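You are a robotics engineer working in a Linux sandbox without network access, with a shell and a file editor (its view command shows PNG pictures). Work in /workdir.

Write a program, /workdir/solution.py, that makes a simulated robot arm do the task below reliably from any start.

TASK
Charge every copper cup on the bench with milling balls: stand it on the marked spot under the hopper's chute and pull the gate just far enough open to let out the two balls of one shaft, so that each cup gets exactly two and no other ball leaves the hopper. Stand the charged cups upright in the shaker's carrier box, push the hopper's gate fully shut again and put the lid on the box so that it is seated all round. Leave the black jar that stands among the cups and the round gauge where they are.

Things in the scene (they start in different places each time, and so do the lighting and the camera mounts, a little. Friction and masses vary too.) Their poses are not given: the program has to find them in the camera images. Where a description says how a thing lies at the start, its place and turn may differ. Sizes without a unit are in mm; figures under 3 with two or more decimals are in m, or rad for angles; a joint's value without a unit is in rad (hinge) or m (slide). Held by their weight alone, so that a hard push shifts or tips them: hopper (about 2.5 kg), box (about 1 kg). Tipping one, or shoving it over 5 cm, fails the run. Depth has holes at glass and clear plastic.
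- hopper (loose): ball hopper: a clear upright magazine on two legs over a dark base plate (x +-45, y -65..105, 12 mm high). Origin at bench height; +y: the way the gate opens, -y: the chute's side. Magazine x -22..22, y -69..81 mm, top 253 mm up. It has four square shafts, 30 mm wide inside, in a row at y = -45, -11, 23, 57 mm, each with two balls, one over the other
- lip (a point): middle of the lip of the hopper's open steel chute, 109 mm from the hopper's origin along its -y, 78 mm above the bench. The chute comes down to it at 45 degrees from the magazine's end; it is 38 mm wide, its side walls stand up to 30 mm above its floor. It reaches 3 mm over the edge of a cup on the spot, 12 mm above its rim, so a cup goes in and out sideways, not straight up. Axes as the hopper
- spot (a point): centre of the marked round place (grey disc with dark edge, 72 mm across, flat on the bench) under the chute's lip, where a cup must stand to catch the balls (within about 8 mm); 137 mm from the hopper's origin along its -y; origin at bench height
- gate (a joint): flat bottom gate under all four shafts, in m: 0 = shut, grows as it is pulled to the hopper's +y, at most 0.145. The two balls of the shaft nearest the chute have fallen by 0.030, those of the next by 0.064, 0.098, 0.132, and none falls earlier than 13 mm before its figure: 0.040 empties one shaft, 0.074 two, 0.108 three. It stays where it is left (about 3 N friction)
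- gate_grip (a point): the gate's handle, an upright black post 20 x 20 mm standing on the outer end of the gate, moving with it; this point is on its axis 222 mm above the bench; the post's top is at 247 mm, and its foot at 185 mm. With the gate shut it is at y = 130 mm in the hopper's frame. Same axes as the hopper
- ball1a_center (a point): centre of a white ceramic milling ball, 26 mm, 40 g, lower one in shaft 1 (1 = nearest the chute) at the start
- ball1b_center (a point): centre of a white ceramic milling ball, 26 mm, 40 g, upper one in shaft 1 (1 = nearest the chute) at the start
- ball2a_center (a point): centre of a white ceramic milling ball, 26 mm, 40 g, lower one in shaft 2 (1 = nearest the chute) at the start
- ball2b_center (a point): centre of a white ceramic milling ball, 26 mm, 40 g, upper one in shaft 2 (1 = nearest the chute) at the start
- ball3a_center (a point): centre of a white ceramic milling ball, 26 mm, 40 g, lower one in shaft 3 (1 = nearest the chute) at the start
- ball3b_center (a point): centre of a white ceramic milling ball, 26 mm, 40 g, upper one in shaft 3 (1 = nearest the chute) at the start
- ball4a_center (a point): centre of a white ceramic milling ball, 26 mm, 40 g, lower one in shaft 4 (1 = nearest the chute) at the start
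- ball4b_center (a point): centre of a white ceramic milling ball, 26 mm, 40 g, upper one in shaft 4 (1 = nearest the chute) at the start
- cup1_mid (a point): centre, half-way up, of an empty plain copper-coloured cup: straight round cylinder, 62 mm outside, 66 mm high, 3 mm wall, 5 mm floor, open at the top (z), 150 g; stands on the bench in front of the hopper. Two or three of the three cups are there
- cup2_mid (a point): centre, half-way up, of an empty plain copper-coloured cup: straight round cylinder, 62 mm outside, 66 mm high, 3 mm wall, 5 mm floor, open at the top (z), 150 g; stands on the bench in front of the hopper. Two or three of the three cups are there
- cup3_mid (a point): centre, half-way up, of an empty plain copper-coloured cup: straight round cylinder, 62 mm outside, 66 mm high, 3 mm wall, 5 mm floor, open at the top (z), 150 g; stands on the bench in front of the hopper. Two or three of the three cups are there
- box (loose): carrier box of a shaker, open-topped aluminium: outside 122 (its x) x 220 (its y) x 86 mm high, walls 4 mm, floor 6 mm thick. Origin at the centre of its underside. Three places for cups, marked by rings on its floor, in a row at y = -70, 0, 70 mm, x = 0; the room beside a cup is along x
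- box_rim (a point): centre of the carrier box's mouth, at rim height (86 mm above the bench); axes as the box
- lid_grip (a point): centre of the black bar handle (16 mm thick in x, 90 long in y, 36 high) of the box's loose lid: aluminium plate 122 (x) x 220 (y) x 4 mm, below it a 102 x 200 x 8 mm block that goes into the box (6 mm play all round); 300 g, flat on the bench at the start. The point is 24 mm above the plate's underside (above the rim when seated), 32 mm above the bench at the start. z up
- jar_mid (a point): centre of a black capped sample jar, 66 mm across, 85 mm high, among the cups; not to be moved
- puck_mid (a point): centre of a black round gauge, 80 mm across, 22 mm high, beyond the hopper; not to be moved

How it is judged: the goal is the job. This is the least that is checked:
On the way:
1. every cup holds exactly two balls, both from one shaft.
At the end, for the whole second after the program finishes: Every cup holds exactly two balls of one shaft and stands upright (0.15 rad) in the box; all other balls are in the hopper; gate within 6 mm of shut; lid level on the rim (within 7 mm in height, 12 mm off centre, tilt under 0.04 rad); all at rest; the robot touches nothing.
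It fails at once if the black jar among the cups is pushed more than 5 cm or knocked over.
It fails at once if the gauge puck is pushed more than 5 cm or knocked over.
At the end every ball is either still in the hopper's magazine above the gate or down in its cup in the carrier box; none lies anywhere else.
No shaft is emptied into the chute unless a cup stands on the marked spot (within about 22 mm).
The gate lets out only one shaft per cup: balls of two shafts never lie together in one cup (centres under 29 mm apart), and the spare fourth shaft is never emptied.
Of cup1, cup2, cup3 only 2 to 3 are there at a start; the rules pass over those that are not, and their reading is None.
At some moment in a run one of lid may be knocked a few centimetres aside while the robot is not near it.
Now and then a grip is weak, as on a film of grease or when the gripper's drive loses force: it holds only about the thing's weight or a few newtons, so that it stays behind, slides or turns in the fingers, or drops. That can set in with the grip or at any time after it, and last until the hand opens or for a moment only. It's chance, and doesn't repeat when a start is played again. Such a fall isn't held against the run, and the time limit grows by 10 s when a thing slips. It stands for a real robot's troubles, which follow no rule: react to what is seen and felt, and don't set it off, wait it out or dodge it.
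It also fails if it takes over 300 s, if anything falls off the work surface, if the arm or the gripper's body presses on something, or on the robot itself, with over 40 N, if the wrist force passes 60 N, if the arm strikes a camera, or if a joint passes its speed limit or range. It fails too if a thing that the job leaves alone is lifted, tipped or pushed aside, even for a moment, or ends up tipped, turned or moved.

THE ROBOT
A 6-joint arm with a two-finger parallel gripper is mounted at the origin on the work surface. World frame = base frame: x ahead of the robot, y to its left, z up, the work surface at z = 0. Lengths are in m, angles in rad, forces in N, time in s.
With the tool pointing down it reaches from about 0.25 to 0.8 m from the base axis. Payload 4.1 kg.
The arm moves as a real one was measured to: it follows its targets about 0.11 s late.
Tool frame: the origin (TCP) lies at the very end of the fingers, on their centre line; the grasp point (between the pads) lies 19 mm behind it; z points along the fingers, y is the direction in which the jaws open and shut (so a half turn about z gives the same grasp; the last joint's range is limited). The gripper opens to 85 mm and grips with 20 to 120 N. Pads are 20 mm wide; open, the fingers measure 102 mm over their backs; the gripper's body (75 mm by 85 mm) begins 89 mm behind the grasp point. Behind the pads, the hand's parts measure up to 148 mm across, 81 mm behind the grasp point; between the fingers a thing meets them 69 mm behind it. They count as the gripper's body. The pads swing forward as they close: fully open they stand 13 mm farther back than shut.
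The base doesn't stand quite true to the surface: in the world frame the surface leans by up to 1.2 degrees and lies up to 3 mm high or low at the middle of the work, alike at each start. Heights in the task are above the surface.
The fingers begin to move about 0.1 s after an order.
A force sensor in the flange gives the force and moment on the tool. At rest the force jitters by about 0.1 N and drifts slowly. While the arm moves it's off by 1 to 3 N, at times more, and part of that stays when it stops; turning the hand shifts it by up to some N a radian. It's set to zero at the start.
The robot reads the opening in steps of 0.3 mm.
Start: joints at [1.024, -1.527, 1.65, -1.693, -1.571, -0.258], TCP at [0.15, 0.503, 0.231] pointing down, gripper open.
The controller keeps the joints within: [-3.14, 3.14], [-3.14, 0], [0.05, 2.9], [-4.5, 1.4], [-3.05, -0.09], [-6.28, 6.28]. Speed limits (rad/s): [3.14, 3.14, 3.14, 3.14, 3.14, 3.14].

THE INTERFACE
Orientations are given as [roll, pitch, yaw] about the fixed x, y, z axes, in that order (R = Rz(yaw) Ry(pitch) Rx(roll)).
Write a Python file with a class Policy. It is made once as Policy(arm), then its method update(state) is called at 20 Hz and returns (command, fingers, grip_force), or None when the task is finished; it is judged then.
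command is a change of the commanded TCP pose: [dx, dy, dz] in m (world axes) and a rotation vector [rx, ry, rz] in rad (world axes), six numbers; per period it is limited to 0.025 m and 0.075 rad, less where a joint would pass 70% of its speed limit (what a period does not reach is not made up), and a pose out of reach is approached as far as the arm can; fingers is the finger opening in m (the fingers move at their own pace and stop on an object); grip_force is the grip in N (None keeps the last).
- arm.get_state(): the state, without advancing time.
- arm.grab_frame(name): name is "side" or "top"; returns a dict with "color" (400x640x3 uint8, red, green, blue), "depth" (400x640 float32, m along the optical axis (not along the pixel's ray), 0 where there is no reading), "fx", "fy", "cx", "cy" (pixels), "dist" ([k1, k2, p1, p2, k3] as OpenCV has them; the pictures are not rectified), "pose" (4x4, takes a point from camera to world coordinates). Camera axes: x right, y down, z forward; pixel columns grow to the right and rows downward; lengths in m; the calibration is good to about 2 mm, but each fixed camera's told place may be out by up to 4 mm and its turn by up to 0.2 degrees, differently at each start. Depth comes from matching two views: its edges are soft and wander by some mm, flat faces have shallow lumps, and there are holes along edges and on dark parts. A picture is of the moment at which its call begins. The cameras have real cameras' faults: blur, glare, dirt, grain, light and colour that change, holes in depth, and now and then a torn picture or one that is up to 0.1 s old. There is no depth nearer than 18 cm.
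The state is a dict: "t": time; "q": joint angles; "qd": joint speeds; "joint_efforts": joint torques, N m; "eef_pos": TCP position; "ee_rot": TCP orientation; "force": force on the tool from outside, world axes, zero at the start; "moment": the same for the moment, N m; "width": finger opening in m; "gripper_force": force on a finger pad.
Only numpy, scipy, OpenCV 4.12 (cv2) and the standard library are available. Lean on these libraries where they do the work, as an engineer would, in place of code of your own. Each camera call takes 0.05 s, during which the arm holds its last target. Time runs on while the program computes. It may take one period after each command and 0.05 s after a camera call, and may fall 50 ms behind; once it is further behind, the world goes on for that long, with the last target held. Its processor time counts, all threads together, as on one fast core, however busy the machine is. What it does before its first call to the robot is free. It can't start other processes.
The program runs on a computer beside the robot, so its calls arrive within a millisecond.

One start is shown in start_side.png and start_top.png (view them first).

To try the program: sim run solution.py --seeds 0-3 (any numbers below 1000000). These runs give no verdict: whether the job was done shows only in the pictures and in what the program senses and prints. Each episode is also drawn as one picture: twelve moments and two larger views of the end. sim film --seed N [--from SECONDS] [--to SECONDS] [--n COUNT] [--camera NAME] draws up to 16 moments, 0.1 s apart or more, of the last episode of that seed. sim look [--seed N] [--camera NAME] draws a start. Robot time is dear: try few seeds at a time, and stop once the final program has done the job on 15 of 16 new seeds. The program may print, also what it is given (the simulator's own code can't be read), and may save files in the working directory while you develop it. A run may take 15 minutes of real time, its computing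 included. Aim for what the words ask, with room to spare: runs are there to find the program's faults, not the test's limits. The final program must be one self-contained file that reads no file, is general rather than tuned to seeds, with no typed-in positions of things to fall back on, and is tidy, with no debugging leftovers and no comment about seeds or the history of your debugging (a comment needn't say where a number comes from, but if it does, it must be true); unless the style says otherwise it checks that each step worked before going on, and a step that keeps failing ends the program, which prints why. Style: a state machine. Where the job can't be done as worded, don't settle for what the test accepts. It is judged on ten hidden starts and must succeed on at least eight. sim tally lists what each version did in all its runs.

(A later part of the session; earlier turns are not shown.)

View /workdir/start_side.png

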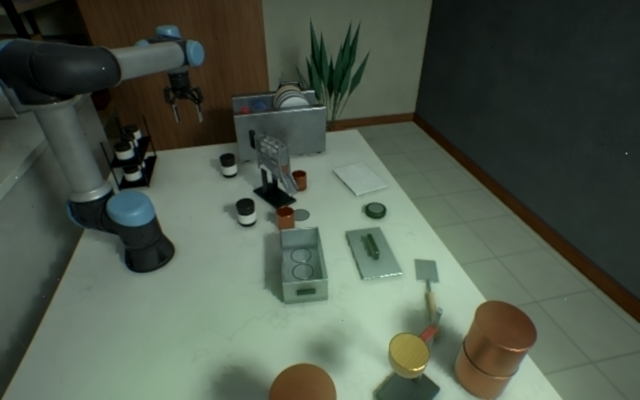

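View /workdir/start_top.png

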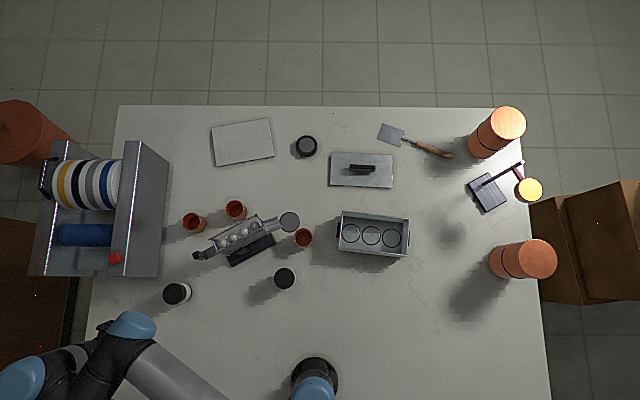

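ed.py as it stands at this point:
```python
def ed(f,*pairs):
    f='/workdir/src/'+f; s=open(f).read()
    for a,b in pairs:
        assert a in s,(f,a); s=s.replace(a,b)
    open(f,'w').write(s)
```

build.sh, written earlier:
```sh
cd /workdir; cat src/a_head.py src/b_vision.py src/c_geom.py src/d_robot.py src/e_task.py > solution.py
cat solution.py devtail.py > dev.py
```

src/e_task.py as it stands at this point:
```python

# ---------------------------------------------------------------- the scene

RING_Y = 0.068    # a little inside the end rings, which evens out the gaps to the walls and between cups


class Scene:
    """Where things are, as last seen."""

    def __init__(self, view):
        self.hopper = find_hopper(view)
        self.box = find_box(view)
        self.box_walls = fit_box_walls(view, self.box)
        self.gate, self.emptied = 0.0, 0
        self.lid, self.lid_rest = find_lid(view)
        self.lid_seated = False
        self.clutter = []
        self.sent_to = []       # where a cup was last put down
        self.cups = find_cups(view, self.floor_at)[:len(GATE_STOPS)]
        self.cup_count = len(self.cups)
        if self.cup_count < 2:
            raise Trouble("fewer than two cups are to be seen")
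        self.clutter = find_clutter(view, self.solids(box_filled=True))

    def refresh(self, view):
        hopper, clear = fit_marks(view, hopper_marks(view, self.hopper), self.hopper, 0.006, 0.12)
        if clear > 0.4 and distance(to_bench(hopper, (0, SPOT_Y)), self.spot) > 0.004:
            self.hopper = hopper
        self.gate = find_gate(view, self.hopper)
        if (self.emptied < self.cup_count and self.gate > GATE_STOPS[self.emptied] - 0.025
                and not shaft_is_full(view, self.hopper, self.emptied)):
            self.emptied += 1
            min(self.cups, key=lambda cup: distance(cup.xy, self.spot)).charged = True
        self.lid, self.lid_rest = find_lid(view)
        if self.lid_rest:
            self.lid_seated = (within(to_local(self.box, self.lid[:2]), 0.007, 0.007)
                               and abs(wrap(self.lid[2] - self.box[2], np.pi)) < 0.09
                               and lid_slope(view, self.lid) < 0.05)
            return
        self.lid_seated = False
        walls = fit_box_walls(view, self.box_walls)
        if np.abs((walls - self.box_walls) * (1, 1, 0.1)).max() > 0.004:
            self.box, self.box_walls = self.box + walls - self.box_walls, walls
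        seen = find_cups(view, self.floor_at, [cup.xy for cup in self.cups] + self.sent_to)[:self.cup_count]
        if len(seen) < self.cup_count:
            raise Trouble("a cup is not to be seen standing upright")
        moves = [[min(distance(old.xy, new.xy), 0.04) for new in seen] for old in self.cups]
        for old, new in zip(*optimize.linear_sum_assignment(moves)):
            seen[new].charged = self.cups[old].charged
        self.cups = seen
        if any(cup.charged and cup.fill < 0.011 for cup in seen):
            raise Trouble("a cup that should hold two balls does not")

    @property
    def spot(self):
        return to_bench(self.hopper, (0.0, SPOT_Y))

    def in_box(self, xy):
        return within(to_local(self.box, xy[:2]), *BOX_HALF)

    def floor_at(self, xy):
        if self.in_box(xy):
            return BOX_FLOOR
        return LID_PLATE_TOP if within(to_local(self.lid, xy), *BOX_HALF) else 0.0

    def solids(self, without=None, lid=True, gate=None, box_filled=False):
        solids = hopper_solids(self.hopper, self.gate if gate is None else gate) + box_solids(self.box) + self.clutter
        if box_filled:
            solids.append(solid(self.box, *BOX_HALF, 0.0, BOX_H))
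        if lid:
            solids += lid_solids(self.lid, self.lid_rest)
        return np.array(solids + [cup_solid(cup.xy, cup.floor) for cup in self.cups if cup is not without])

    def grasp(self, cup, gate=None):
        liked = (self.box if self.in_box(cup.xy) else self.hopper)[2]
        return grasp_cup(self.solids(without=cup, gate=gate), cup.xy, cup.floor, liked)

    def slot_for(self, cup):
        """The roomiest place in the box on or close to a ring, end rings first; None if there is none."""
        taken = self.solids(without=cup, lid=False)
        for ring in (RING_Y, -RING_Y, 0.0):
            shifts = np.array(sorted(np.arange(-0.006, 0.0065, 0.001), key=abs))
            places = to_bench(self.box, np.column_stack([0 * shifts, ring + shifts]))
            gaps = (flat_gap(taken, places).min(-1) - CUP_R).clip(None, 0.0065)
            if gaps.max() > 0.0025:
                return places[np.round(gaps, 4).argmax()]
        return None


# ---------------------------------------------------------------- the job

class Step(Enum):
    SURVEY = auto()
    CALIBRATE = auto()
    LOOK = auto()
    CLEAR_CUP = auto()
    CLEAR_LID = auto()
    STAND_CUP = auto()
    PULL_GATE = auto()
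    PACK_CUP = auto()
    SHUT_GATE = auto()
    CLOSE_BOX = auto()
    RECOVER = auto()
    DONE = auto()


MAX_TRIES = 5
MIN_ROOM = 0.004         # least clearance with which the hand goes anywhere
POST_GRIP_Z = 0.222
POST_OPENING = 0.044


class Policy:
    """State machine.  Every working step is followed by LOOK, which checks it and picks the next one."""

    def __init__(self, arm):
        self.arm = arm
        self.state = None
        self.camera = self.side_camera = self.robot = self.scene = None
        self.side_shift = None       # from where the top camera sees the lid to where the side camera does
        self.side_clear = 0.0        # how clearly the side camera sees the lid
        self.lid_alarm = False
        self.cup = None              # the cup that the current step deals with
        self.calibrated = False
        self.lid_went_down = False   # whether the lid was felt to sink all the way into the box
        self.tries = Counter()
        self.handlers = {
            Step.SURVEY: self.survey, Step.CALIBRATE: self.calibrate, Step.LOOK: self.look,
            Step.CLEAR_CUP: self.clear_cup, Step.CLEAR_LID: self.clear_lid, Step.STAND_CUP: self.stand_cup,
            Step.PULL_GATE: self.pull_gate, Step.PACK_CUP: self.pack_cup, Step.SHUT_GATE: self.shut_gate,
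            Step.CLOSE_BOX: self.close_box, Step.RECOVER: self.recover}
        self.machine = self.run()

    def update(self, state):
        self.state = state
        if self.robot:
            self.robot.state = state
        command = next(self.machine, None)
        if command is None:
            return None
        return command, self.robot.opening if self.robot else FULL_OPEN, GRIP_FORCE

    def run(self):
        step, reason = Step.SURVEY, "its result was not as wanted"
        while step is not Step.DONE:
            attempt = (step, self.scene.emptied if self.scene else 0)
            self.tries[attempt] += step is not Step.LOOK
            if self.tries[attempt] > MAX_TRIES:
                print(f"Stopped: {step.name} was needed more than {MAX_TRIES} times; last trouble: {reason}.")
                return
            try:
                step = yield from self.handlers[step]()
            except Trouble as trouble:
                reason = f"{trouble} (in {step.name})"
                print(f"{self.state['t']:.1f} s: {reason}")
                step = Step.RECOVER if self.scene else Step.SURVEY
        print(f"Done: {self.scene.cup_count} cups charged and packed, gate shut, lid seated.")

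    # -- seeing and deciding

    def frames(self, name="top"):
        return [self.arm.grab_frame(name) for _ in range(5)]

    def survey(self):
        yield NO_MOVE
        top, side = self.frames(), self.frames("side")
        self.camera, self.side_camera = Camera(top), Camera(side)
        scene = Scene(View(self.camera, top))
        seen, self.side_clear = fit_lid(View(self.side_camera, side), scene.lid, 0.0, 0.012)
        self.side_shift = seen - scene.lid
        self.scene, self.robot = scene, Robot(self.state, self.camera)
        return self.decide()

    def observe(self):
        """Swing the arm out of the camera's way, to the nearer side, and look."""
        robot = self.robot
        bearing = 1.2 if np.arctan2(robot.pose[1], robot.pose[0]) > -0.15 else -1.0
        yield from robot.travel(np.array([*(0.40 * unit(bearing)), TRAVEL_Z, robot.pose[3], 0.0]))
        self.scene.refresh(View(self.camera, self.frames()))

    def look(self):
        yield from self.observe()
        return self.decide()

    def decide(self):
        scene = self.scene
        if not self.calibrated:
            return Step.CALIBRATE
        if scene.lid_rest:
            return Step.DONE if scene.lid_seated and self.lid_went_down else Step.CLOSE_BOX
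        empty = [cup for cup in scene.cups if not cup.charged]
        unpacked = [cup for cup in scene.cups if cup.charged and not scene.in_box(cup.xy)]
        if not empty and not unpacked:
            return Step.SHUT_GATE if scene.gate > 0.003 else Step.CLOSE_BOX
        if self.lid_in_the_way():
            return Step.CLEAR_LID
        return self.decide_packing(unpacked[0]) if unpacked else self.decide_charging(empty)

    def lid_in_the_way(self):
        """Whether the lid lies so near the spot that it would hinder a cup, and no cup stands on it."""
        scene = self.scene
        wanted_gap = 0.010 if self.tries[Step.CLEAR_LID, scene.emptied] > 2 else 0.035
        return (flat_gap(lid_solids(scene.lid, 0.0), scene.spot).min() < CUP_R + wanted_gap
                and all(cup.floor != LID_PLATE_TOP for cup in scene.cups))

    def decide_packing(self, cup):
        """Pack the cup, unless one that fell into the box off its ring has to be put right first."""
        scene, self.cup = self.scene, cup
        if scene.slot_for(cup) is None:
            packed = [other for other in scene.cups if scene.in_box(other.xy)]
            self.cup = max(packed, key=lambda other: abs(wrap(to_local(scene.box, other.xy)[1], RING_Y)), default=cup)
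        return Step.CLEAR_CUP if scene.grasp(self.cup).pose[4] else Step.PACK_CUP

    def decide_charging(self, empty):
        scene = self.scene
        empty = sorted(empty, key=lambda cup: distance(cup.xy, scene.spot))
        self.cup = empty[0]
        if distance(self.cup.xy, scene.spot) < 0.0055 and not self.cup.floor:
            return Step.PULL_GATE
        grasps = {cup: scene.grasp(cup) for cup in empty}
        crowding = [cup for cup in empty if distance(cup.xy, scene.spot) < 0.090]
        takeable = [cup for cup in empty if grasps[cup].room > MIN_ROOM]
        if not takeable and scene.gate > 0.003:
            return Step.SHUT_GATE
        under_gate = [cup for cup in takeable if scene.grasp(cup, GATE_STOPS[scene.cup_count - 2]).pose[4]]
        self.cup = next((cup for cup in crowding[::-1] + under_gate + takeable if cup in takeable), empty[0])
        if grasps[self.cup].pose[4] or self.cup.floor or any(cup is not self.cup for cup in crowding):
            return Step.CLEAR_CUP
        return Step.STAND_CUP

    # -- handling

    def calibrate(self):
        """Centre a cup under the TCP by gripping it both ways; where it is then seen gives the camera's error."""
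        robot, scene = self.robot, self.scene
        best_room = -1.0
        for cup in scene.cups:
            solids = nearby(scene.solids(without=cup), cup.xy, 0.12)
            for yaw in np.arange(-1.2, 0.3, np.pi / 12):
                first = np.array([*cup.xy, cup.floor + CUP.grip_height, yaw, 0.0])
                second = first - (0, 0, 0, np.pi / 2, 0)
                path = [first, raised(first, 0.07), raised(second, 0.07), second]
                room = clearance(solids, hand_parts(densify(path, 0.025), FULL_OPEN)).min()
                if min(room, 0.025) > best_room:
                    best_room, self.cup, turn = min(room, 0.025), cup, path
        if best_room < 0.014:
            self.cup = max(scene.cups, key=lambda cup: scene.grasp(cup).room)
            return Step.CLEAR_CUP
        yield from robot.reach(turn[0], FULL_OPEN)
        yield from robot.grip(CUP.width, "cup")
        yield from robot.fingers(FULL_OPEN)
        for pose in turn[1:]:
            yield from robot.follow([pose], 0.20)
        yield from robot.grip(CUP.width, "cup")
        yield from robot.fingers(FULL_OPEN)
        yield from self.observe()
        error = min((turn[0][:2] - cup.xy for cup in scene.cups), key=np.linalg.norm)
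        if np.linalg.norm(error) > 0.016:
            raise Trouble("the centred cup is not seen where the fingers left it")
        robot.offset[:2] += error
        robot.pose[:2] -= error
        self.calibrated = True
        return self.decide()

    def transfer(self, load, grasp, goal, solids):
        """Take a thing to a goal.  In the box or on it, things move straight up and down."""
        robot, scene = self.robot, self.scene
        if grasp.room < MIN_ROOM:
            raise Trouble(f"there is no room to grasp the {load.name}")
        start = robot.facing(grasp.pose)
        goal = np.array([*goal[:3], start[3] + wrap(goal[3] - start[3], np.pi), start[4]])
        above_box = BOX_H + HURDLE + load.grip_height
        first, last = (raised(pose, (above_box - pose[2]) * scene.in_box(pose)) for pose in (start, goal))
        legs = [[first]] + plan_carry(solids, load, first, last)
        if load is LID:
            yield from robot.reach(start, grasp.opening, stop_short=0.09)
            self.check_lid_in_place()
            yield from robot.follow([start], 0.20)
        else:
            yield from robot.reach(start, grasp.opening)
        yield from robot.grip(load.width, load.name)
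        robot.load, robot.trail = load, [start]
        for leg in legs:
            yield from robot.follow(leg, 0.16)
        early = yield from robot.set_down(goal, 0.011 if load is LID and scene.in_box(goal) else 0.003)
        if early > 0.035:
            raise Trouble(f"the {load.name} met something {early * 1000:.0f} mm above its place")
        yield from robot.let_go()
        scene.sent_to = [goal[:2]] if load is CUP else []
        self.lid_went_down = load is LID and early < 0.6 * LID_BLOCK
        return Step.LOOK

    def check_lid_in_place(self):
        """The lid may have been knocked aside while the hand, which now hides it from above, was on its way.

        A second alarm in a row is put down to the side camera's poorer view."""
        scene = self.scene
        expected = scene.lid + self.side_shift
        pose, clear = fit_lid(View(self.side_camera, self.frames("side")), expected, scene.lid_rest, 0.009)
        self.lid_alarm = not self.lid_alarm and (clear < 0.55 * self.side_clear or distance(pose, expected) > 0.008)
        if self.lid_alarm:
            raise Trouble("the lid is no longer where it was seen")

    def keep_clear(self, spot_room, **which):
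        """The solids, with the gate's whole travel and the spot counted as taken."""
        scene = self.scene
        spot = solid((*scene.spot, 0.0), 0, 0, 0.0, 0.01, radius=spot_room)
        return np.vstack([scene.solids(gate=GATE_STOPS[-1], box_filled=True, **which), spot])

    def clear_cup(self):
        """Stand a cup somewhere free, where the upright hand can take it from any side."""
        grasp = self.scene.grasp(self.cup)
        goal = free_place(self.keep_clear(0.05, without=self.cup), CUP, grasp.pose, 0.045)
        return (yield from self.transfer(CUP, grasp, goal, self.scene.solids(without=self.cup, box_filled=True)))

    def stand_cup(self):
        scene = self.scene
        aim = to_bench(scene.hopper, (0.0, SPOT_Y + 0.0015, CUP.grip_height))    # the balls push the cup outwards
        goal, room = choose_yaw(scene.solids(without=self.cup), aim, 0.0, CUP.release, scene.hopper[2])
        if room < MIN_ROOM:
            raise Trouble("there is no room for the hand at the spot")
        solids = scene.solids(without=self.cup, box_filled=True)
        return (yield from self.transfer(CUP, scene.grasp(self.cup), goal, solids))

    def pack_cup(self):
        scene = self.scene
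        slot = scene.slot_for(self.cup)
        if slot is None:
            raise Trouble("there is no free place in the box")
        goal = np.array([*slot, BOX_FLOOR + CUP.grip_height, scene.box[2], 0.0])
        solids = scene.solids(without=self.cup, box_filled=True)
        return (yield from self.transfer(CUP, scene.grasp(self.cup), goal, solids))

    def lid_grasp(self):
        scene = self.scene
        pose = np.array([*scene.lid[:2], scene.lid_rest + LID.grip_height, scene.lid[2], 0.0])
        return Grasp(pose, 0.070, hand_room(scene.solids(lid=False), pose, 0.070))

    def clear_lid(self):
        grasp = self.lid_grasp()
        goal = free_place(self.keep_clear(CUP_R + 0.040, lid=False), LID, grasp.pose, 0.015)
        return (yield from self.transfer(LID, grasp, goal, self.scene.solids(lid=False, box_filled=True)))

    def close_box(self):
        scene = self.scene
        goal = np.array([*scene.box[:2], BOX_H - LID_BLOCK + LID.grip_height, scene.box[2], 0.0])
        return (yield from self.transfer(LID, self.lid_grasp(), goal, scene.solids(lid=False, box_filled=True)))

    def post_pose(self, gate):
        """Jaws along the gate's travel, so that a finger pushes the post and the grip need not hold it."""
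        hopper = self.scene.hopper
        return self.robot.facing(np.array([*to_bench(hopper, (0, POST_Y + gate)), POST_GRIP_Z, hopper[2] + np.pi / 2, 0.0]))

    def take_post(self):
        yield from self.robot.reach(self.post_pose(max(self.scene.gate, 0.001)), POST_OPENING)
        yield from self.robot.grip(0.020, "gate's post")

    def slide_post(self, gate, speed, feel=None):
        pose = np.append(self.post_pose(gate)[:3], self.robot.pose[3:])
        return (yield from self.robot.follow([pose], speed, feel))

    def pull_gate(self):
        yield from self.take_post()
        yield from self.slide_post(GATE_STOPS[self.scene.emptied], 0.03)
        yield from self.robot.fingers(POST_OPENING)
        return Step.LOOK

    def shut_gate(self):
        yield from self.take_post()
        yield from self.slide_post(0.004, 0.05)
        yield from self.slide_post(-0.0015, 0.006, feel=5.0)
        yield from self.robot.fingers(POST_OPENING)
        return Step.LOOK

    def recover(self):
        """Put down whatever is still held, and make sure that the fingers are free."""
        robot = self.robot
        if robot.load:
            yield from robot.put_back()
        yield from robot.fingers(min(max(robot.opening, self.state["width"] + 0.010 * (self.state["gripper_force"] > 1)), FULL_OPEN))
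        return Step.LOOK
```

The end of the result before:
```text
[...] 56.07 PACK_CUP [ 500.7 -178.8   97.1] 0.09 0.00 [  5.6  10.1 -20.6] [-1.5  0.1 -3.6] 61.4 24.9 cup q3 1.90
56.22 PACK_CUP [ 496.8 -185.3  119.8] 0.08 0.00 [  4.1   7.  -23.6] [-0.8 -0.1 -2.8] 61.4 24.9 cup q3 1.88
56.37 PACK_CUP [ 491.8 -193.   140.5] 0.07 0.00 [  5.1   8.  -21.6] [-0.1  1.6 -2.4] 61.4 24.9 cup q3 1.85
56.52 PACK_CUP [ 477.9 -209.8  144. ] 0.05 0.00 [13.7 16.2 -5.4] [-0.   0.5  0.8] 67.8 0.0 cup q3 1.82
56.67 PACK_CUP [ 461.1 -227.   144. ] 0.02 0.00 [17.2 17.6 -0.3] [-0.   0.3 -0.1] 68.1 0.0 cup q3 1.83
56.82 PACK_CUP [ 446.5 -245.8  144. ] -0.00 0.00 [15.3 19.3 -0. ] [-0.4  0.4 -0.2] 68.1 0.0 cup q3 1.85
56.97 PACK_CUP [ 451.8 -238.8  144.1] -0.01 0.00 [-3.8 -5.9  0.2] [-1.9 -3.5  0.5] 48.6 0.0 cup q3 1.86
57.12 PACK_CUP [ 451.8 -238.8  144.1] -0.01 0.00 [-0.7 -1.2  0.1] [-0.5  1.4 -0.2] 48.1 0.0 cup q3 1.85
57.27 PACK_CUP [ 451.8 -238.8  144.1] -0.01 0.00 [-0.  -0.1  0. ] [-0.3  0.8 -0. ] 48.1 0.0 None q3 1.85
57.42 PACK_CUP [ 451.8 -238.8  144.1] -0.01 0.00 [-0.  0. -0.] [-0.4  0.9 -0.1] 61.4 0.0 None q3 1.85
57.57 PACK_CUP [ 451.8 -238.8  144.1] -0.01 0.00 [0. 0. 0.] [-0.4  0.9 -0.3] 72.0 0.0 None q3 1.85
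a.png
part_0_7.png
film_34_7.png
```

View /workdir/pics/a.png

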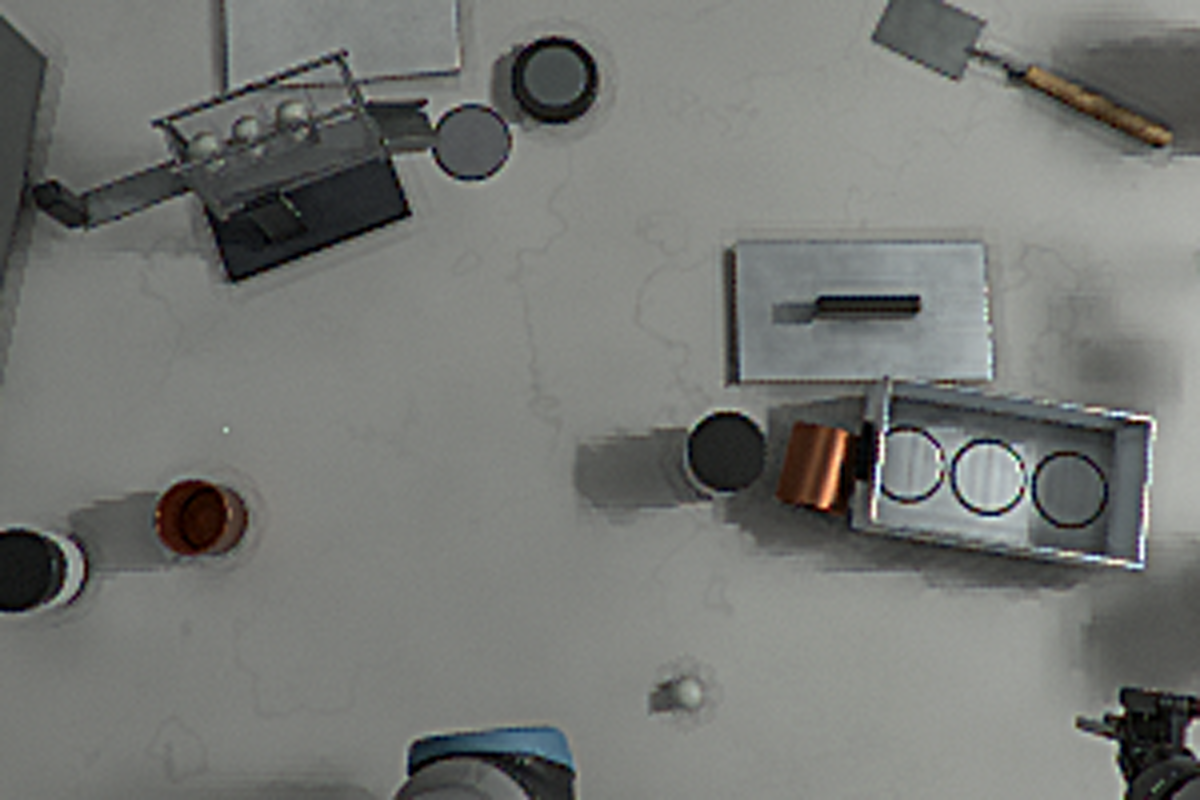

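```bash
cd /workdir; python3 - <<'E'
from ed import ed
ed('e_task.py',
('''        if any(cup.charged and''','''        if any(cup.fill > 0.040 for cup in seen):
            raise Trouble("a cup has fallen over")
        if any(cup.charged and'''))
E
bash build.sh; python3 - <<'E'
s=open('exp3.py').read(); t=s[s.index("INJ={"):].replace("'tilt':1","'tilt':0").replace("rb.pose[2]>.135 and","rb.pose[2]>.065 and")
open('exp3.py','w').write(open('dev.py').read()+t)
E
sim run exp3.py --seeds 7
```

```bash
cd /workdir; sed -n '/^# ------.* motion/,$p' solution.py
```

```text
seed 7: ran (152.92 s, 9.62 s of it while the program computed)
  peaks (forces smoothed over 0.04 s; joint_speed as a share of its limit): {'wrist_N': 8.66, 'joint_speed': 0.51}
  printed:
    /workdir/runs/r1799226880740674316.pkl
      0.0 SURVEY     0.1s F0 gate 0.0 em 0 S[-220.3   53.5]f3 S[-233.2  322.6]f7 lid[175.9 114.4]0.164 r0.000
      0.1 CALIBRATE 14.3s F9 gate -0.1 em 0 S[-221.9   53.1]f4 S[-233.2  322.6]f7 lid[176.1 113.6]0.160 r0.000 off[1.1977 1.0894 0.    ]
     14.4 STAND_CUP 10.3s F8 early -0.1
     24.7 LOOK       3.3s F7 gate -0.0 em 0 S[-1.3  1.9]f7 S[-233.2  322.5]f5 lid[124.2 126.1]0.169 r0.000
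     28.0 PULL_GATE  6.0s F7 early 
     34.0 LOOK       2.1s F4 gate 38.7 em 1 S[-3.5 -7.4]f18* S[-233.1  322.5]f6 lid[124.1 126.6]0.182 r0.000
    INJECT drop 43.95 [ 0.5279 -0.0604  0.0525]
     36.1 PACK_CUP   8.4s F7 early 
    44.5 s: the grip on the cup went weak (in PACK_CUP)
     44.5 RECOVER    0.9s F5 early 
    45.4 s: the cup slipped from the fingers (in RECOVER)
     45.4 RECOVER    0.4s F5 early 
     45.8 LOOK       3.2s F7 gate 38.9 em 1 S[-233.1  322.6]f6 S[-240.6 -121.8]f21* lid[123.6 128.5]0.159 r0.000
     49.0 PACK_CUP  13.7s F9 early 0.5
     62.7 LOOK       2.4s F7 gate 38.8 em 1 B[ 0.9 68.4]f19* S[-233.3  322.6]f6 lid[124.  126.4]0.169 r0.000
     65.2 STAND_CUP  5.8s F9 early 
    71.0 s: the grip on the cup went weak (in STAND_CUP)
     71.0 RECOVER    2.1s F5 early -4.0
     73.0 LOOK       2.3s F6 gate 38.8 em 1 B[ 0.9 68.4]f21* S[-234.5  322.9]f6 lid[124.  126.4]0.160 r0.000
     75.4 STAND_CUP 11.0s F8 early -0.9
     86.4 LOOK       3.3s F7 gate 38.6 em 1 B[ 0.9 68.4]f21* S[-1.   3.1]f6 lid[124.2 126.8]0.178 r0.000
     89.7 PULL_GATE  5.8s F7 early 
     95.5 LOOK       2.2s F4 gate 73.4 em 2 B[ 0.9 68.4]f21* S[ -2.7 -11.3]f22* lid[124.1 126.4]0.165 r0.000
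    INJECT boxdrop 110.0083 [ 0.4286 -0.4134  0.1395]
     97.7 PACK_CUP  13.7s F7 early 
    111.4 s: the cup slipped from the fingers (in PACK_CUP)
    111.4 RECOVER    0.4s F5 early 
    111.8 LOOK       2.1s F6 gate 73.4 em 2 B[ 0.9 68.3]f19* B[  5.9 -69. ]f19* lid[123.9 127.2]0.159 r0.000
    114.0 SHUT_GATE  8.0s F7 early 
    122.0 LOOK       2.2s F4 gate -0.2 em 2 B[ 0.9 68.3]f20* B[  5.9 -69. ]f20* lid[124.2 126.8]0.177 r0.000
    INJECT lid off
    124.2 CLOSE_BOX 12.9s F8 early 4.7
    137.1 LOOK       2.2s F3 gate -0.2 em 2 B[ 0.9 68.3]f20* B[  5.9 -69. ]f20* lid[ 2.8 11.7]-0.005 r0.080
    139.2 CLOSE_BOX  9.4s F5 early -0.9
    148.7 LOOK       2.1s F3 gate -0.3 em 2 B[ 0.9 68.3]f20* B[  5.9 -69. ]f20* lid[-0.7  1.3]0.050 r0.078
    Done: 2 cups charged and packed, gate shut, lid seated.
seed 7 drawn, picture: /workdir/pics/film_35_7.png
1 run
```

```text
# ---------------------------------------------------------------- motion

GRIP_FORCE = 20.0
SINK_SPEED = 0.028   # of a load that may meet something: slow enough to stop well within the wrist's limit
NO_MOVE = np.zeros(6)


class Robot:
    """Moves the hand in the bench frame.  The motions are generators of controller commands."""

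    def __init__(self, state, camera):
        self.state, self.camera = state, camera
        middle = camera.bench_rot.apply((0.5, 0.0, 0.0))[2] + camera.bench_origin[2]
        self.offset = (np.clip(middle, -0.003, 0.003) - middle) * UP    # error of the camera's told place
        self.opening = FULL_OPEN
        self.load = None
        self.trail = []
        self.pose = np.zeros(5)
        self.synchronise()

    def measured(self):
        return self.camera.bench_rot.inv().apply(self.state["eef_pos"] - self.camera.bench_origin) - self.offset

    def synchronise(self):
        """Take the pose at which the arm rests as the commanded one."""
        self.position = np.array(self.state["eef_pos"], float)
        self.rotation = Rotation.from_euler("xyz", self.state["ee_rot"])
        _, jaw, ahead = (self.camera.bench_rot.inv() * self.rotation).as_matrix().T
        yaw = self.pose[3] + wrap(np.arctan2(jaw[1], jaw[0]) - self.pose[3])
        self.pose = np.array([*self.measured(), yaw, np.arctan2(ahead @ np.cross(UP, jaw), -ahead[2])])

    def command(self, pose):
        position = self.camera.bench_rot.apply(pose[:3] + self.offset) + self.camera.bench_origin
        rotation = self.camera.bench_rot * Rotation.from_matrix(np.column_stack(tool_axes(pose)))
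        change = np.concatenate([position - self.position, (rotation * self.rotation.inv()).as_rotvec()])
        self.pose, self.position, self.rotation = np.array(pose), position, rotation
        return change

    def wait(self, seconds):
        for _ in range(round(seconds / DT)):
            yield NO_MOVE

    def timed(self, path, speed):
        """One pose per period along a path, within the speed limits and with eased corners."""
        poses = densify(path, 0.01)
        _, base, elbow = arm_layout(poses)
        rates = [(poses[:, 3], 1.2), (poses[:, 4], 0.6), (base, 1.3), (base - poses[:, 3], 1.8),
                 (np.arccos(elbow.clip(-1, 1)), 1.3)]
        spans = np.max([np.linalg.norm(np.diff(poses[:, :3], axis=0), axis=1) / speed]
                       + [np.abs(np.diff(angle)) / rate for angle, rate in rates], 0)
        if self.load:
            low = poses[1:, 2] < self.load.grip_height + 0.04
            spans = np.maximum(spans, -np.diff(poses[:, 2]) * low / SINK_SPEED)
        clock = np.append(0, np.cumsum(spans + 1e-9))
        ease = int(np.clip(speed / 0.9 / DT, 1, 7))
        ticks = np.arange(1 - ease, np.ceil(clock[-1] / DT) + ease) * DT
        return np.column_stack([np.convolve(np.interp(ticks, clock, column), np.ones(ease) / ease, "valid")
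                                for column in poses.T])[1:]

    def follow(self, path, speed, feel=None):
        """Move along a path and come to rest.  With feel, a force of that size ends the move: returns True."""
        forces = [np.array(self.state["force"])]
        poses = self.timed([self.pose, *path], speed)
        if np.abs(poses - self.pose).max() < 1e-4:
            return False
        for tick in range(len(poses) + 12):
            arrived = np.linalg.norm(self.state["eef_pos"] - self.position) < 0.0015
            if tick >= len(poses) + 2 and arrived and np.abs(self.state["qd"]).max() < 0.02:
                return False
            yield self.command(poses[min(tick, len(poses) - 1)])
            self.trail.append(self.pose)
            forces.append(np.array(self.state["force"]))
            force = np.linalg.norm(forces[-1] - forces[0 if feel else max(-7, -len(forces))])   # the zero drifts as the hand turns
            if force > (feel or 14.0):
                yield from self.halt()
                if feel:
                    return True
                raise Trouble(f"the hand ran into something ({force:.0f} N)")
            if self.load:
                yield from self.check_hold(may_stop=not feel)
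        self.synchronise()
        raise Trouble("the arm did not reach its target")

    def check_hold(self, may_stop):
        """Stop if the load is gone, or if the grip has gone weak while the load can still be put down."""
        load = self.load
        if self.state["width"] < load.width - 0.007:
            yield from self.halt()
            yield from self.let_go()
            raise Trouble(f"the {load.name} slipped from the fingers")
        if may_stop and self.state["gripper_force"] < 0.4 * GRIP_FORCE and self.pose[2] < load.grip_height + 0.06:
            yield from self.halt()
            raise Trouble(f"the grip on the {load.name} went weak")

    def halt(self):
        """Pull the target back to where the hand is, so that it does not press on."""
        stop = np.append(self.measured(), self.pose[3:])
        while np.abs(stop - self.pose).max() > 1e-9:
            yield self.command(self.pose + (stop - self.pose).clip(-0.014, 0.014))
        yield from self.wait(0.25)

    def travel(self, pose):
        """Take the empty hand up, and round the base to a pose at travelling height."""
        out = way_out(self.pose)
        yield from self.follow(out[1:], 0.30)
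        ends = np.array([out[-1], pose])
        path = np.linspace(*ends, 16)
        bearings = np.linspace(*np.arctan2(ends[:, 1], ends[:, 0]), len(path))
        path[:, :2] = (unit(bearings) * np.linspace(*distance(ends, (0, 0)), len(path))).T
        path[1:-1, 2] = travel_height(path[1:-1])
        yield from self.follow(path, 0.45)

    def facing(self, pose):
        """The same grasp, with the yaw that is the least turn away and far from the last joint's limits."""
        period = 2 * np.pi if pose[4] else np.pi
        near = -1.5 if pose[4] else np.clip(self.pose[3], -2.6, -0.1)
        return np.array([*pose[:3], near + wrap(pose[3] - near, period), pose[4]])

    def reach(self, pose, opening, stop_short=0.0):
        """Bring the open fingers to a pose from above."""
        down = way_out(pose)[::-1]
        yield from self.follow(way_out(self.pose)[1:], 0.30)
        self.opening = opening
        yield from self.travel(down[0])
        if pose[4]:
            yield from self.follow(down[1:2], 0.20)
        yield from self.follow([raised(down[2], stop_short)], 0.20)

    def fingers(self, opening):
        """Move the fingers and wait until they have stopped."""
        self.opening = opening
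        yield from self.wait(0.2)
        widths = []
        while len(widths) < 4 or (np.ptp(widths[-4:]) > 0.0004 and len(widths) < 30):
            widths.append(self.state["width"])
            yield NO_MOVE

    def grip(self, width, name):
        before = self.opening
        yield from self.fingers(max(width - 0.014, 0.0))
        found = self.state["width"]
        if abs(found - width) > 0.005:
            yield from self.fingers(before)
            raise Trouble(f"the fingers closed to {found * 1000:.0f} mm on the {name}")

    def set_down(self, goal, creep):
        """Lower the load, creeping over the last stretch until it stands.  Returns how far above goal it did."""
        touched = False
        if self.pose[2] > goal[2] + creep + 0.001:
            touched = yield from self.follow([raised(goal, creep)], SINK_SPEED, feel=6.0)
        if not touched:
            yield from self.follow([raised(goal, -0.004)], 0.008, feel=4.0)
        return self.pose[2] - goal[2]

    def put_back(self):
        """Take the load back along its trail to the last place where it was low, and put it down there."""
        trail, resting = np.array([*self.trail, self.pose]), self.load.grip_height
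        low = np.flatnonzero(trail[:, 2] < resting + CARRY_LIFT + 0.002)
        back = trail[low[-1] if len(low) else 0:][::-1]
        place = back[-1].copy()
        place[2] = trail[0, 2] if distance(place, trail[0]) < 0.002 else resting
        back[:, 2] = back[:, 2].clip(place[2] + 0.003)
        yield from self.follow(back, 0.10, feel=10.0)
        yield from self.set_down(np.array([*self.pose[:2], place[2], *self.pose[3:]]), 0.003)
        yield from self.let_go()

    def let_go(self):
        opening, self.load = self.load.release, None
        yield from self.fingers(opening)


# ---------------------------------------------------------------- the scene

RING_Y = 0.068    # a little inside the end rings, which evens out the gaps to the walls and between cups


class Scene:
    """Where things are, as last seen."""

    def __init__(self, view):
        self.hopper = find_hopper(view)
        self.box = find_box(view)
        self.box_walls = fit_box_walls(view, self.box)
        self.gate, self.emptied = 0.0, 0
        self.lid, self.lid_rest = find_lid(view)
        self.lid_seated = False
        self.clutter = []
        self.sent_to = []       # where a cup was last put down
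        self.cups = find_cups(view, self.floor_at)[:len(GATE_STOPS)]
        self.cup_count = len(self.cups)
        if self.cup_count < 2:
            raise Trouble("fewer than two cups are to be seen")
        self.clutter = find_clutter(view, self.solids(box_filled=True))

    def refresh(self, view):
        hopper, clear = fit_marks(view, hopper_marks(view, self.hopper), self.hopper, 0.006, 0.12)
        if clear > 0.4 and distance(to_bench(hopper, (0, SPOT_Y)), self.spot) > 0.004:
            self.hopper = hopper
        self.gate = find_gate(view, self.hopper)
        if (self.emptied < self.cup_count and self.gate > GATE_STOPS[self.emptied] - 0.025
                and not shaft_is_full(view, self.hopper, self.emptied)):
            self.emptied += 1
            min(self.cups, key=lambda cup: distance(cup.xy, self.spot)).charged = True
        self.lid, self.lid_rest = find_lid(view)
        if self.lid_rest:
            self.lid_seated = (within(to_local(self.box, self.lid[:2]), 0.007, 0.007)
                               and abs(wrap(self.lid[2] - self.box[2], np.pi)) < 0.09
                               and lid_slope(view, self.lid) < 0.05)
            return
        self.lid_seated = False
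        walls = fit_box_walls(view, self.box_walls)
        if np.abs((walls - self.box_walls) * (1, 1, 0.1)).max() > 0.004:
            self.box, self.box_walls = self.box + walls - self.box_walls, walls
        seen = find_cups(view, self.floor_at, [cup.xy for cup in self.cups] + self.sent_to)[:self.cup_count]
        if len(seen) < self.cup_count:
            raise Trouble("a cup is not to be seen standing upright")
        moves = [[min(distance(old.xy, new.xy), 0.04) for new in seen] for old in self.cups]
        for old, new in zip(*optimize.linear_sum_assignment(moves)):
            seen[new].charged = self.cups[old].charged
        self.cups = seen
        if any(cup.fill > 0.040 for cup in seen):
            raise Trouble("a cup has fallen over")
        if any(cup.charged and cup.fill < 0.011 for cup in seen):
            raise Trouble("a cup that should hold two balls does not")

    @property
    def spot(self):
        return to_bench(self.hopper, (0.0, SPOT_Y))

    def in_box(self, xy):
        return within(to_local(self.box, xy[:2]), *BOX_HALF)

    def floor_at(self, xy):
        if self.in_box(xy):
            return BOX_FLOOR
        return LID_PLATE_TOP if within(to_local(self.lid, xy), *BOX_HALF) else 0.0

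    def solids(self, without=None, lid=True, gate=None, box_filled=False):
        solids = hopper_solids(self.hopper, self.gate if gate is None else gate) + box_solids(self.box) + self.clutter
        if box_filled:
            solids.append(solid(self.box, *BOX_HALF, 0.0, BOX_H))
        if lid:
            solids += lid_solids(self.lid, self.lid_rest)
        return np.array(solids + [cup_solid(cup.xy, cup.floor) for cup in self.cups if cup is not without])

    def grasp(self, cup, gate=None):
        liked = (self.box if self.in_box(cup.xy) else self.hopper)[2]
        return grasp_cup(self.solids(without=cup, gate=gate), cup.xy, cup.floor, liked)

    def slot_for(self, cup):
        """The roomiest place in the box on or close to a ring, end rings first; None if there is none."""
        taken = self.solids(without=cup, lid=False)
        for ring in (RING_Y, -RING_Y, 0.0):
            shifts = np.array(sorted(np.arange(-0.006, 0.0065, 0.001), key=abs))
            places = to_bench(self.box, np.column_stack([0 * shifts, ring + shifts]))
            gaps = (flat_gap(taken, places).min(-1) - CUP_R).clip(None, 0.0065)
            if gaps.max() > 0.0025:
                return places[np.round(gaps, 4).argmax()]
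        return None


# ---------------------------------------------------------------- the job

class Step(Enum):
    SURVEY = auto()
    CALIBRATE = auto()
    LOOK = auto()
    CLEAR_CUP = auto()
    CLEAR_LID = auto()
    STAND_CUP = auto()
    PULL_GATE = auto()
    PACK_CUP = auto()
    SHUT_GATE = auto()
    CLOSE_BOX = auto()
    RECOVER = auto()
    DONE = auto()


MAX_TRIES = 5
MIN_ROOM = 0.004         # least clearance with which the hand goes anywhere
POST_GRIP_Z = 0.222
POST_OPENING = 0.044


class Policy:
    """State machine.  Every working step is followed by LOOK, which checks it and picks the next one."""

    def __init__(self, arm):
        self.arm = arm
        self.state = None
        self.camera = self.side_camera = self.robot = self.scene = None
        self.side_shift = None       # from where the top camera sees the lid to where the side camera does
        self.side_clear = 0.0        # how clearly the side camera sees the lid
        self.lid_alarm = False
        self.cup = None              # the cup that the current step deals with
        self.calibrated = False
        self.lid_went_down = False   # whether the lid was felt to sink all the way into the box
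        self.tries = Counter()
        self.handlers = {
            Step.SURVEY: self.survey, Step.CALIBRATE: self.calibrate, Step.LOOK: self.look,
            Step.CLEAR_CUP: self.clear_cup, Step.CLEAR_LID: self.clear_lid, Step.STAND_CUP: self.stand_cup,
            Step.PULL_GATE: self.pull_gate, Step.PACK_CUP: self.pack_cup, Step.SHUT_GATE: self.shut_gate,
            Step.CLOSE_BOX: self.close_box, Step.RECOVER: self.recover}
        self.machine = self.run()

    def update(self, state):
        self.state = state
        if self.robot:
            self.robot.state = state
        command = next(self.machine, None)
        if command is None:
            return None
        return command, self.robot.opening if self.robot else FULL_OPEN, GRIP_FORCE

    def run(self):
        step, reason = Step.SURVEY, "its result was not as wanted"
        while step is not Step.DONE:
            attempt = (step, self.scene.emptied if self.scene else 0)
            self.tries[attempt] += step is not Step.LOOK
            if self.tries[attempt] > MAX_TRIES:
                print(f"Stopped: {step.name} was needed more than {MAX_TRIES} times; last trouble: {reason}.")
                return
            try:
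                step = yield from self.handlers[step]()
            except Trouble as trouble:
                reason = f"{trouble} (in {step.name})"
                print(f"{self.state['t']:.1f} s: {reason}")
                step = Step.RECOVER if self.scene else Step.SURVEY
        print(f"Done: {self.scene.cup_count} cups charged and packed, gate shut, lid seated.")

    # -- seeing and deciding

    def frames(self, name="top"):
        return [self.arm.grab_frame(name) for _ in range(5)]

    def survey(self):
        yield NO_MOVE
        top, side = self.frames(), self.frames("side")
        self.camera, self.side_camera = Camera(top), Camera(side)
        scene = Scene(View(self.camera, top))
        seen, self.side_clear = fit_lid(View(self.side_camera, side), scene.lid, 0.0, 0.012)
        self.side_shift = seen - scene.lid
        self.scene, self.robot = scene, Robot(self.state, self.camera)
        return self.decide()

    def observe(self):
        """Swing the arm out of the camera's way, to the nearer side, and look."""
        robot = self.robot
        bearing = 1.2 if np.arctan2(robot.pose[1], robot.pose[0]) > -0.15 else -1.0
        yield from robot.travel(np.array([*(0.40 * unit(bearing)), TRAVEL_Z, robot.pose[3], 0.0]))
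        self.scene.refresh(View(self.camera, self.frames()))

    def look(self):
        yield from self.observe()
        return self.decide()

    def decide(self):
        scene = self.scene
        if not self.calibrated:
            return Step.CALIBRATE
        if scene.lid_rest:
            return Step.DONE if scene.lid_seated and self.lid_went_down else Step.CLOSE_BOX
        empty = [cup for cup in scene.cups if not cup.charged]
        unpacked = [cup for cup in scene.cups if cup.charged and not scene.in_box(cup.xy)]
        if not empty and not unpacked:
            return Step.SHUT_GATE if scene.gate > 0.003 else Step.CLOSE_BOX
        if self.lid_in_the_way():
            return Step.CLEAR_LID
        return self.decide_packing(unpacked[0]) if unpacked else self.decide_charging(empty)

    def lid_in_the_way(self):
        """Whether the lid lies so near the spot that it would hinder a cup, and no cup stands on it."""
        scene = self.scene
        wanted_gap = 0.010 if self.tries[Step.CLEAR_LID, scene.emptied] > 2 else 0.035
        return (flat_gap(lid_solids(scene.lid, 0.0), scene.spot).min() < CUP_R + wanted_gap
                and all(cup.floor != LID_PLATE_TOP for cup in scene.cups))

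    def decide_packing(self, cup):
        """Pack the cup, unless one that fell into the box off its ring has to be put right first."""
        scene, self.cup = self.scene, cup
        if scene.slot_for(cup) is None:
            packed = [other for other in scene.cups if scene.in_box(other.xy)]
            self.cup = max(packed, key=lambda other: abs(wrap(to_local(scene.box, other.xy)[1], RING_Y)), default=cup)
        return Step.CLEAR_CUP if scene.grasp(self.cup).pose[4] else Step.PACK_CUP

    def decide_charging(self, empty):
        scene = self.scene
        empty = sorted(empty, key=lambda cup: distance(cup.xy, scene.spot))
        self.cup = empty[0]
        if distance(self.cup.xy, scene.spot) < 0.0055 and not self.cup.floor:
            return Step.PULL_GATE
        grasps = {cup: scene.grasp(cup) for cup in empty}
        crowding = [cup for cup in empty if distance(cup.xy, scene.spot) < 0.090]
        takeable = [cup for cup in empty if grasps[cup].room > MIN_ROOM]
        if not takeable and scene.gate > 0.003:
            return Step.SHUT_GATE
        under_gate = [cup for cup in takeable if scene.grasp(cup, GATE_STOPS[scene.cup_count - 2]).pose[4]]
        self.cup = next((cup for cup in crowding[::-1] + under_gate + takeable if cup in takeable), empty[0])
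        if grasps[self.cup].pose[4] or self.cup.floor or any(cup is not self.cup for cup in crowding):
            return Step.CLEAR_CUP
        return Step.STAND_CUP

    # -- handling

    def calibrate(self):
        """Centre a cup under the TCP by gripping it both ways; where it is then seen gives the camera's error."""
        robot, scene = self.robot, self.scene
        best_room = -1.0
        for cup in scene.cups:
            solids = nearby(scene.solids(without=cup), cup.xy, 0.12)
            for yaw in np.arange(-1.2, 0.3, np.pi / 12):
                first = np.array([*cup.xy, cup.floor + CUP.grip_height, yaw, 0.0])
                second = first - (0, 0, 0, np.pi / 2, 0)
                path = [first, raised(first, 0.07), raised(second, 0.07), second]
                room = clearance(solids, hand_parts(densify(path, 0.025), FULL_OPEN)).min()
                if min(room, 0.025) > best_room:
                    best_room, self.cup, turn = min(room, 0.025), cup, path
        if best_room < 0.014:
            self.cup = max(scene.cups, key=lambda cup: scene.grasp(cup).room)
            return Step.CLEAR_CUP
        yield from robot.reach(turn[0], FULL_OPEN)
        yield from robot.grip(CUP.width, "cup")
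        yield from robot.fingers(FULL_OPEN)
        for pose in turn[1:]:
            yield from robot.follow([pose], 0.20)
        yield from robot.grip(CUP.width, "cup")
        yield from robot.fingers(FULL_OPEN)
        yield from self.observe()
        error = min((turn[0][:2] - cup.xy for cup in scene.cups), key=np.linalg.norm)
        if np.linalg.norm(error) > 0.016:
            raise Trouble("the centred cup is not seen where the fingers left it")
        robot.offset[:2] += error
        robot.pose[:2] -= error
        self.calibrated = True
        return self.decide()

    def transfer(self, load, grasp, goal, solids):
        """Take a thing to a goal.  In the box or on it, things move straight up and down."""
        robot, scene = self.robot, self.scene
        if grasp.room < MIN_ROOM:
            raise Trouble(f"there is no room to grasp the {load.name}")
        start = robot.facing(grasp.pose)
        goal = np.array([*goal[:3], start[3] + wrap(goal[3] - start[3], np.pi), start[4]])
        above_box = BOX_H + HURDLE + load.grip_height
        first, last = (raised(pose, (above_box - pose[2]) * scene.in_box(pose)) for pose in (start, goal))
        legs = [[first]] + plan_carry(solids, load, first, last)
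        if load is LID:
            yield from robot.reach(start, grasp.opening, stop_short=0.09)
            self.check_lid_in_place()
            yield from robot.follow([start], 0.20)
        else:
            yield from robot.reach(start, grasp.opening)
        yield from robot.grip(load.width, load.name)
        robot.load, robot.trail = load, [start]
        for leg in legs:
            yield from robot.follow(leg, 0.16)
        early = yield from robot.set_down(goal, 0.011 if load is LID and scene.in_box(goal) else 0.003)
        if early > 0.035:
            raise Trouble(f"the {load.name} met something {early * 1000:.0f} mm above its place")
        yield from robot.let_go()
        scene.sent_to = [goal[:2]] if load is CUP else []
        self.lid_went_down = load is LID and early < 0.6 * LID_BLOCK
        return Step.LOOK

    def check_lid_in_place(self):
        """The lid may have been knocked aside while the hand, which now hides it from above, was on its way.

        A second alarm in a row is put down to the side camera's poorer view."""
        scene = self.scene
        expected = scene.lid + self.side_shift
        pose, clear = fit_lid(View(self.side_camera, self.frames("side")), expected, scene.lid_rest, 0.009)
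        self.lid_alarm = not self.lid_alarm and (clear < 0.55 * self.side_clear or distance(pose, expected) > 0.008)
        if self.lid_alarm:
            raise Trouble("the lid is no longer where it was seen")

    def keep_clear(self, spot_room, **which):
        """The solids, with the gate's whole travel and the spot counted as taken."""
        scene = self.scene
        spot = solid((*scene.spot, 0.0), 0, 0, 0.0, 0.01, radius=spot_room)
        return np.vstack([scene.solids(gate=GATE_STOPS[-1], box_filled=True, **which), spot])

    def clear_cup(self):
        """Stand a cup somewhere free, where the upright hand can take it from any side."""
        grasp = self.scene.grasp(self.cup)
        goal = free_place(self.keep_clear(0.05, without=self.cup), CUP, grasp.pose, 0.045)
        return (yield from self.transfer(CUP, grasp, goal, self.scene.solids(without=self.cup, box_filled=True)))

    def stand_cup(self):
        scene = self.scene
        aim = to_bench(scene.hopper, (0.0, SPOT_Y + 0.0015, CUP.grip_height))    # the balls push the cup outwards
        goal, room = choose_yaw(scene.solids(without=self.cup), aim, 0.0, CUP.release, scene.hopper[2])
        if room < MIN_ROOM:
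            raise Trouble("there is no room for the hand at the spot")
        solids = scene.solids(without=self.cup, box_filled=True)
        return (yield from self.transfer(CUP, scene.grasp(self.cup), goal, solids))

    def pack_cup(self):
        scene = self.scene
        slot = scene.slot_for(self.cup)
        if slot is None:
            raise Trouble("there is no free place in the box")
        goal = np.array([*slot, BOX_FLOOR + CUP.grip_height, scene.box[2], 0.0])
        solids = scene.solids(without=self.cup, box_filled=True)
        return (yield from self.transfer(CUP, scene.grasp(self.cup), goal, solids))

    def lid_grasp(self):
        scene = self.scene
        pose = np.array([*scene.lid[:2], scene.lid_rest + LID.grip_height, scene.lid[2], 0.0])
        return Grasp(pose, 0.070, hand_room(scene.solids(lid=False), pose, 0.070))

    def clear_lid(self):
        grasp = self.lid_grasp()
        goal = free_place(self.keep_clear(CUP_R + 0.040, lid=False), LID, grasp.pose, 0.015)
        return (yield from self.transfer(LID, grasp, goal, self.scene.solids(lid=False, box_filled=True)))

    def close_box(self):
        scene = self.scene
        goal = np.array([*scene.box[:2], BOX_H - LID_BLOCK + LID.grip_height, scene.box[2], 0.0])
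        return (yield from self.transfer(LID, self.lid_grasp(), goal, scene.solids(lid=False, box_filled=True)))

    def post_pose(self, gate):
        """Jaws along the gate's travel, so that a finger pushes the post and the grip need not hold it."""
        hopper = self.scene.hopper
        return self.robot.facing(np.array([*to_bench(hopper, (0, POST_Y + gate)), POST_GRIP_Z, hopper[2] + np.pi / 2, 0.0]))

    def take_post(self):
        yield from self.robot.reach(self.post_pose(max(self.scene.gate, 0.001)), POST_OPENING)
        yield from self.robot.grip(0.020, "gate's post")

    def slide_post(self, gate, speed, feel=None):
        pose = np.append(self.post_pose(gate)[:3], self.robot.pose[3:])
        return (yield from self.robot.follow([pose], speed, feel))

    def pull_gate(self):
        yield from self.take_post()
        yield from self.slide_post(GATE_STOPS[self.scene.emptied], 0.03)
        yield from self.robot.fingers(POST_OPENING)
        return Step.LOOK

    def shut_gate(self):
        yield from self.take_post()
        yield from self.slide_post(0.004, 0.05)
        yield from self.slide_post(-0.0015, 0.006, feel=5.0)
        yield from self.robot.fingers(POST_OPENING)
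        return Step.LOOK

    def recover(self):
        """Put down whatever is still held, and make sure that the fingers are free."""
        robot = self.robot
        if robot.load:
            yield from robot.put_back()
        yield from robot.fingers(min(max(robot.opening, self.state["width"] + 0.010 * (self.state["gripper_force"] > 1)), FULL_OPEN))
        return Step.LOOK
```

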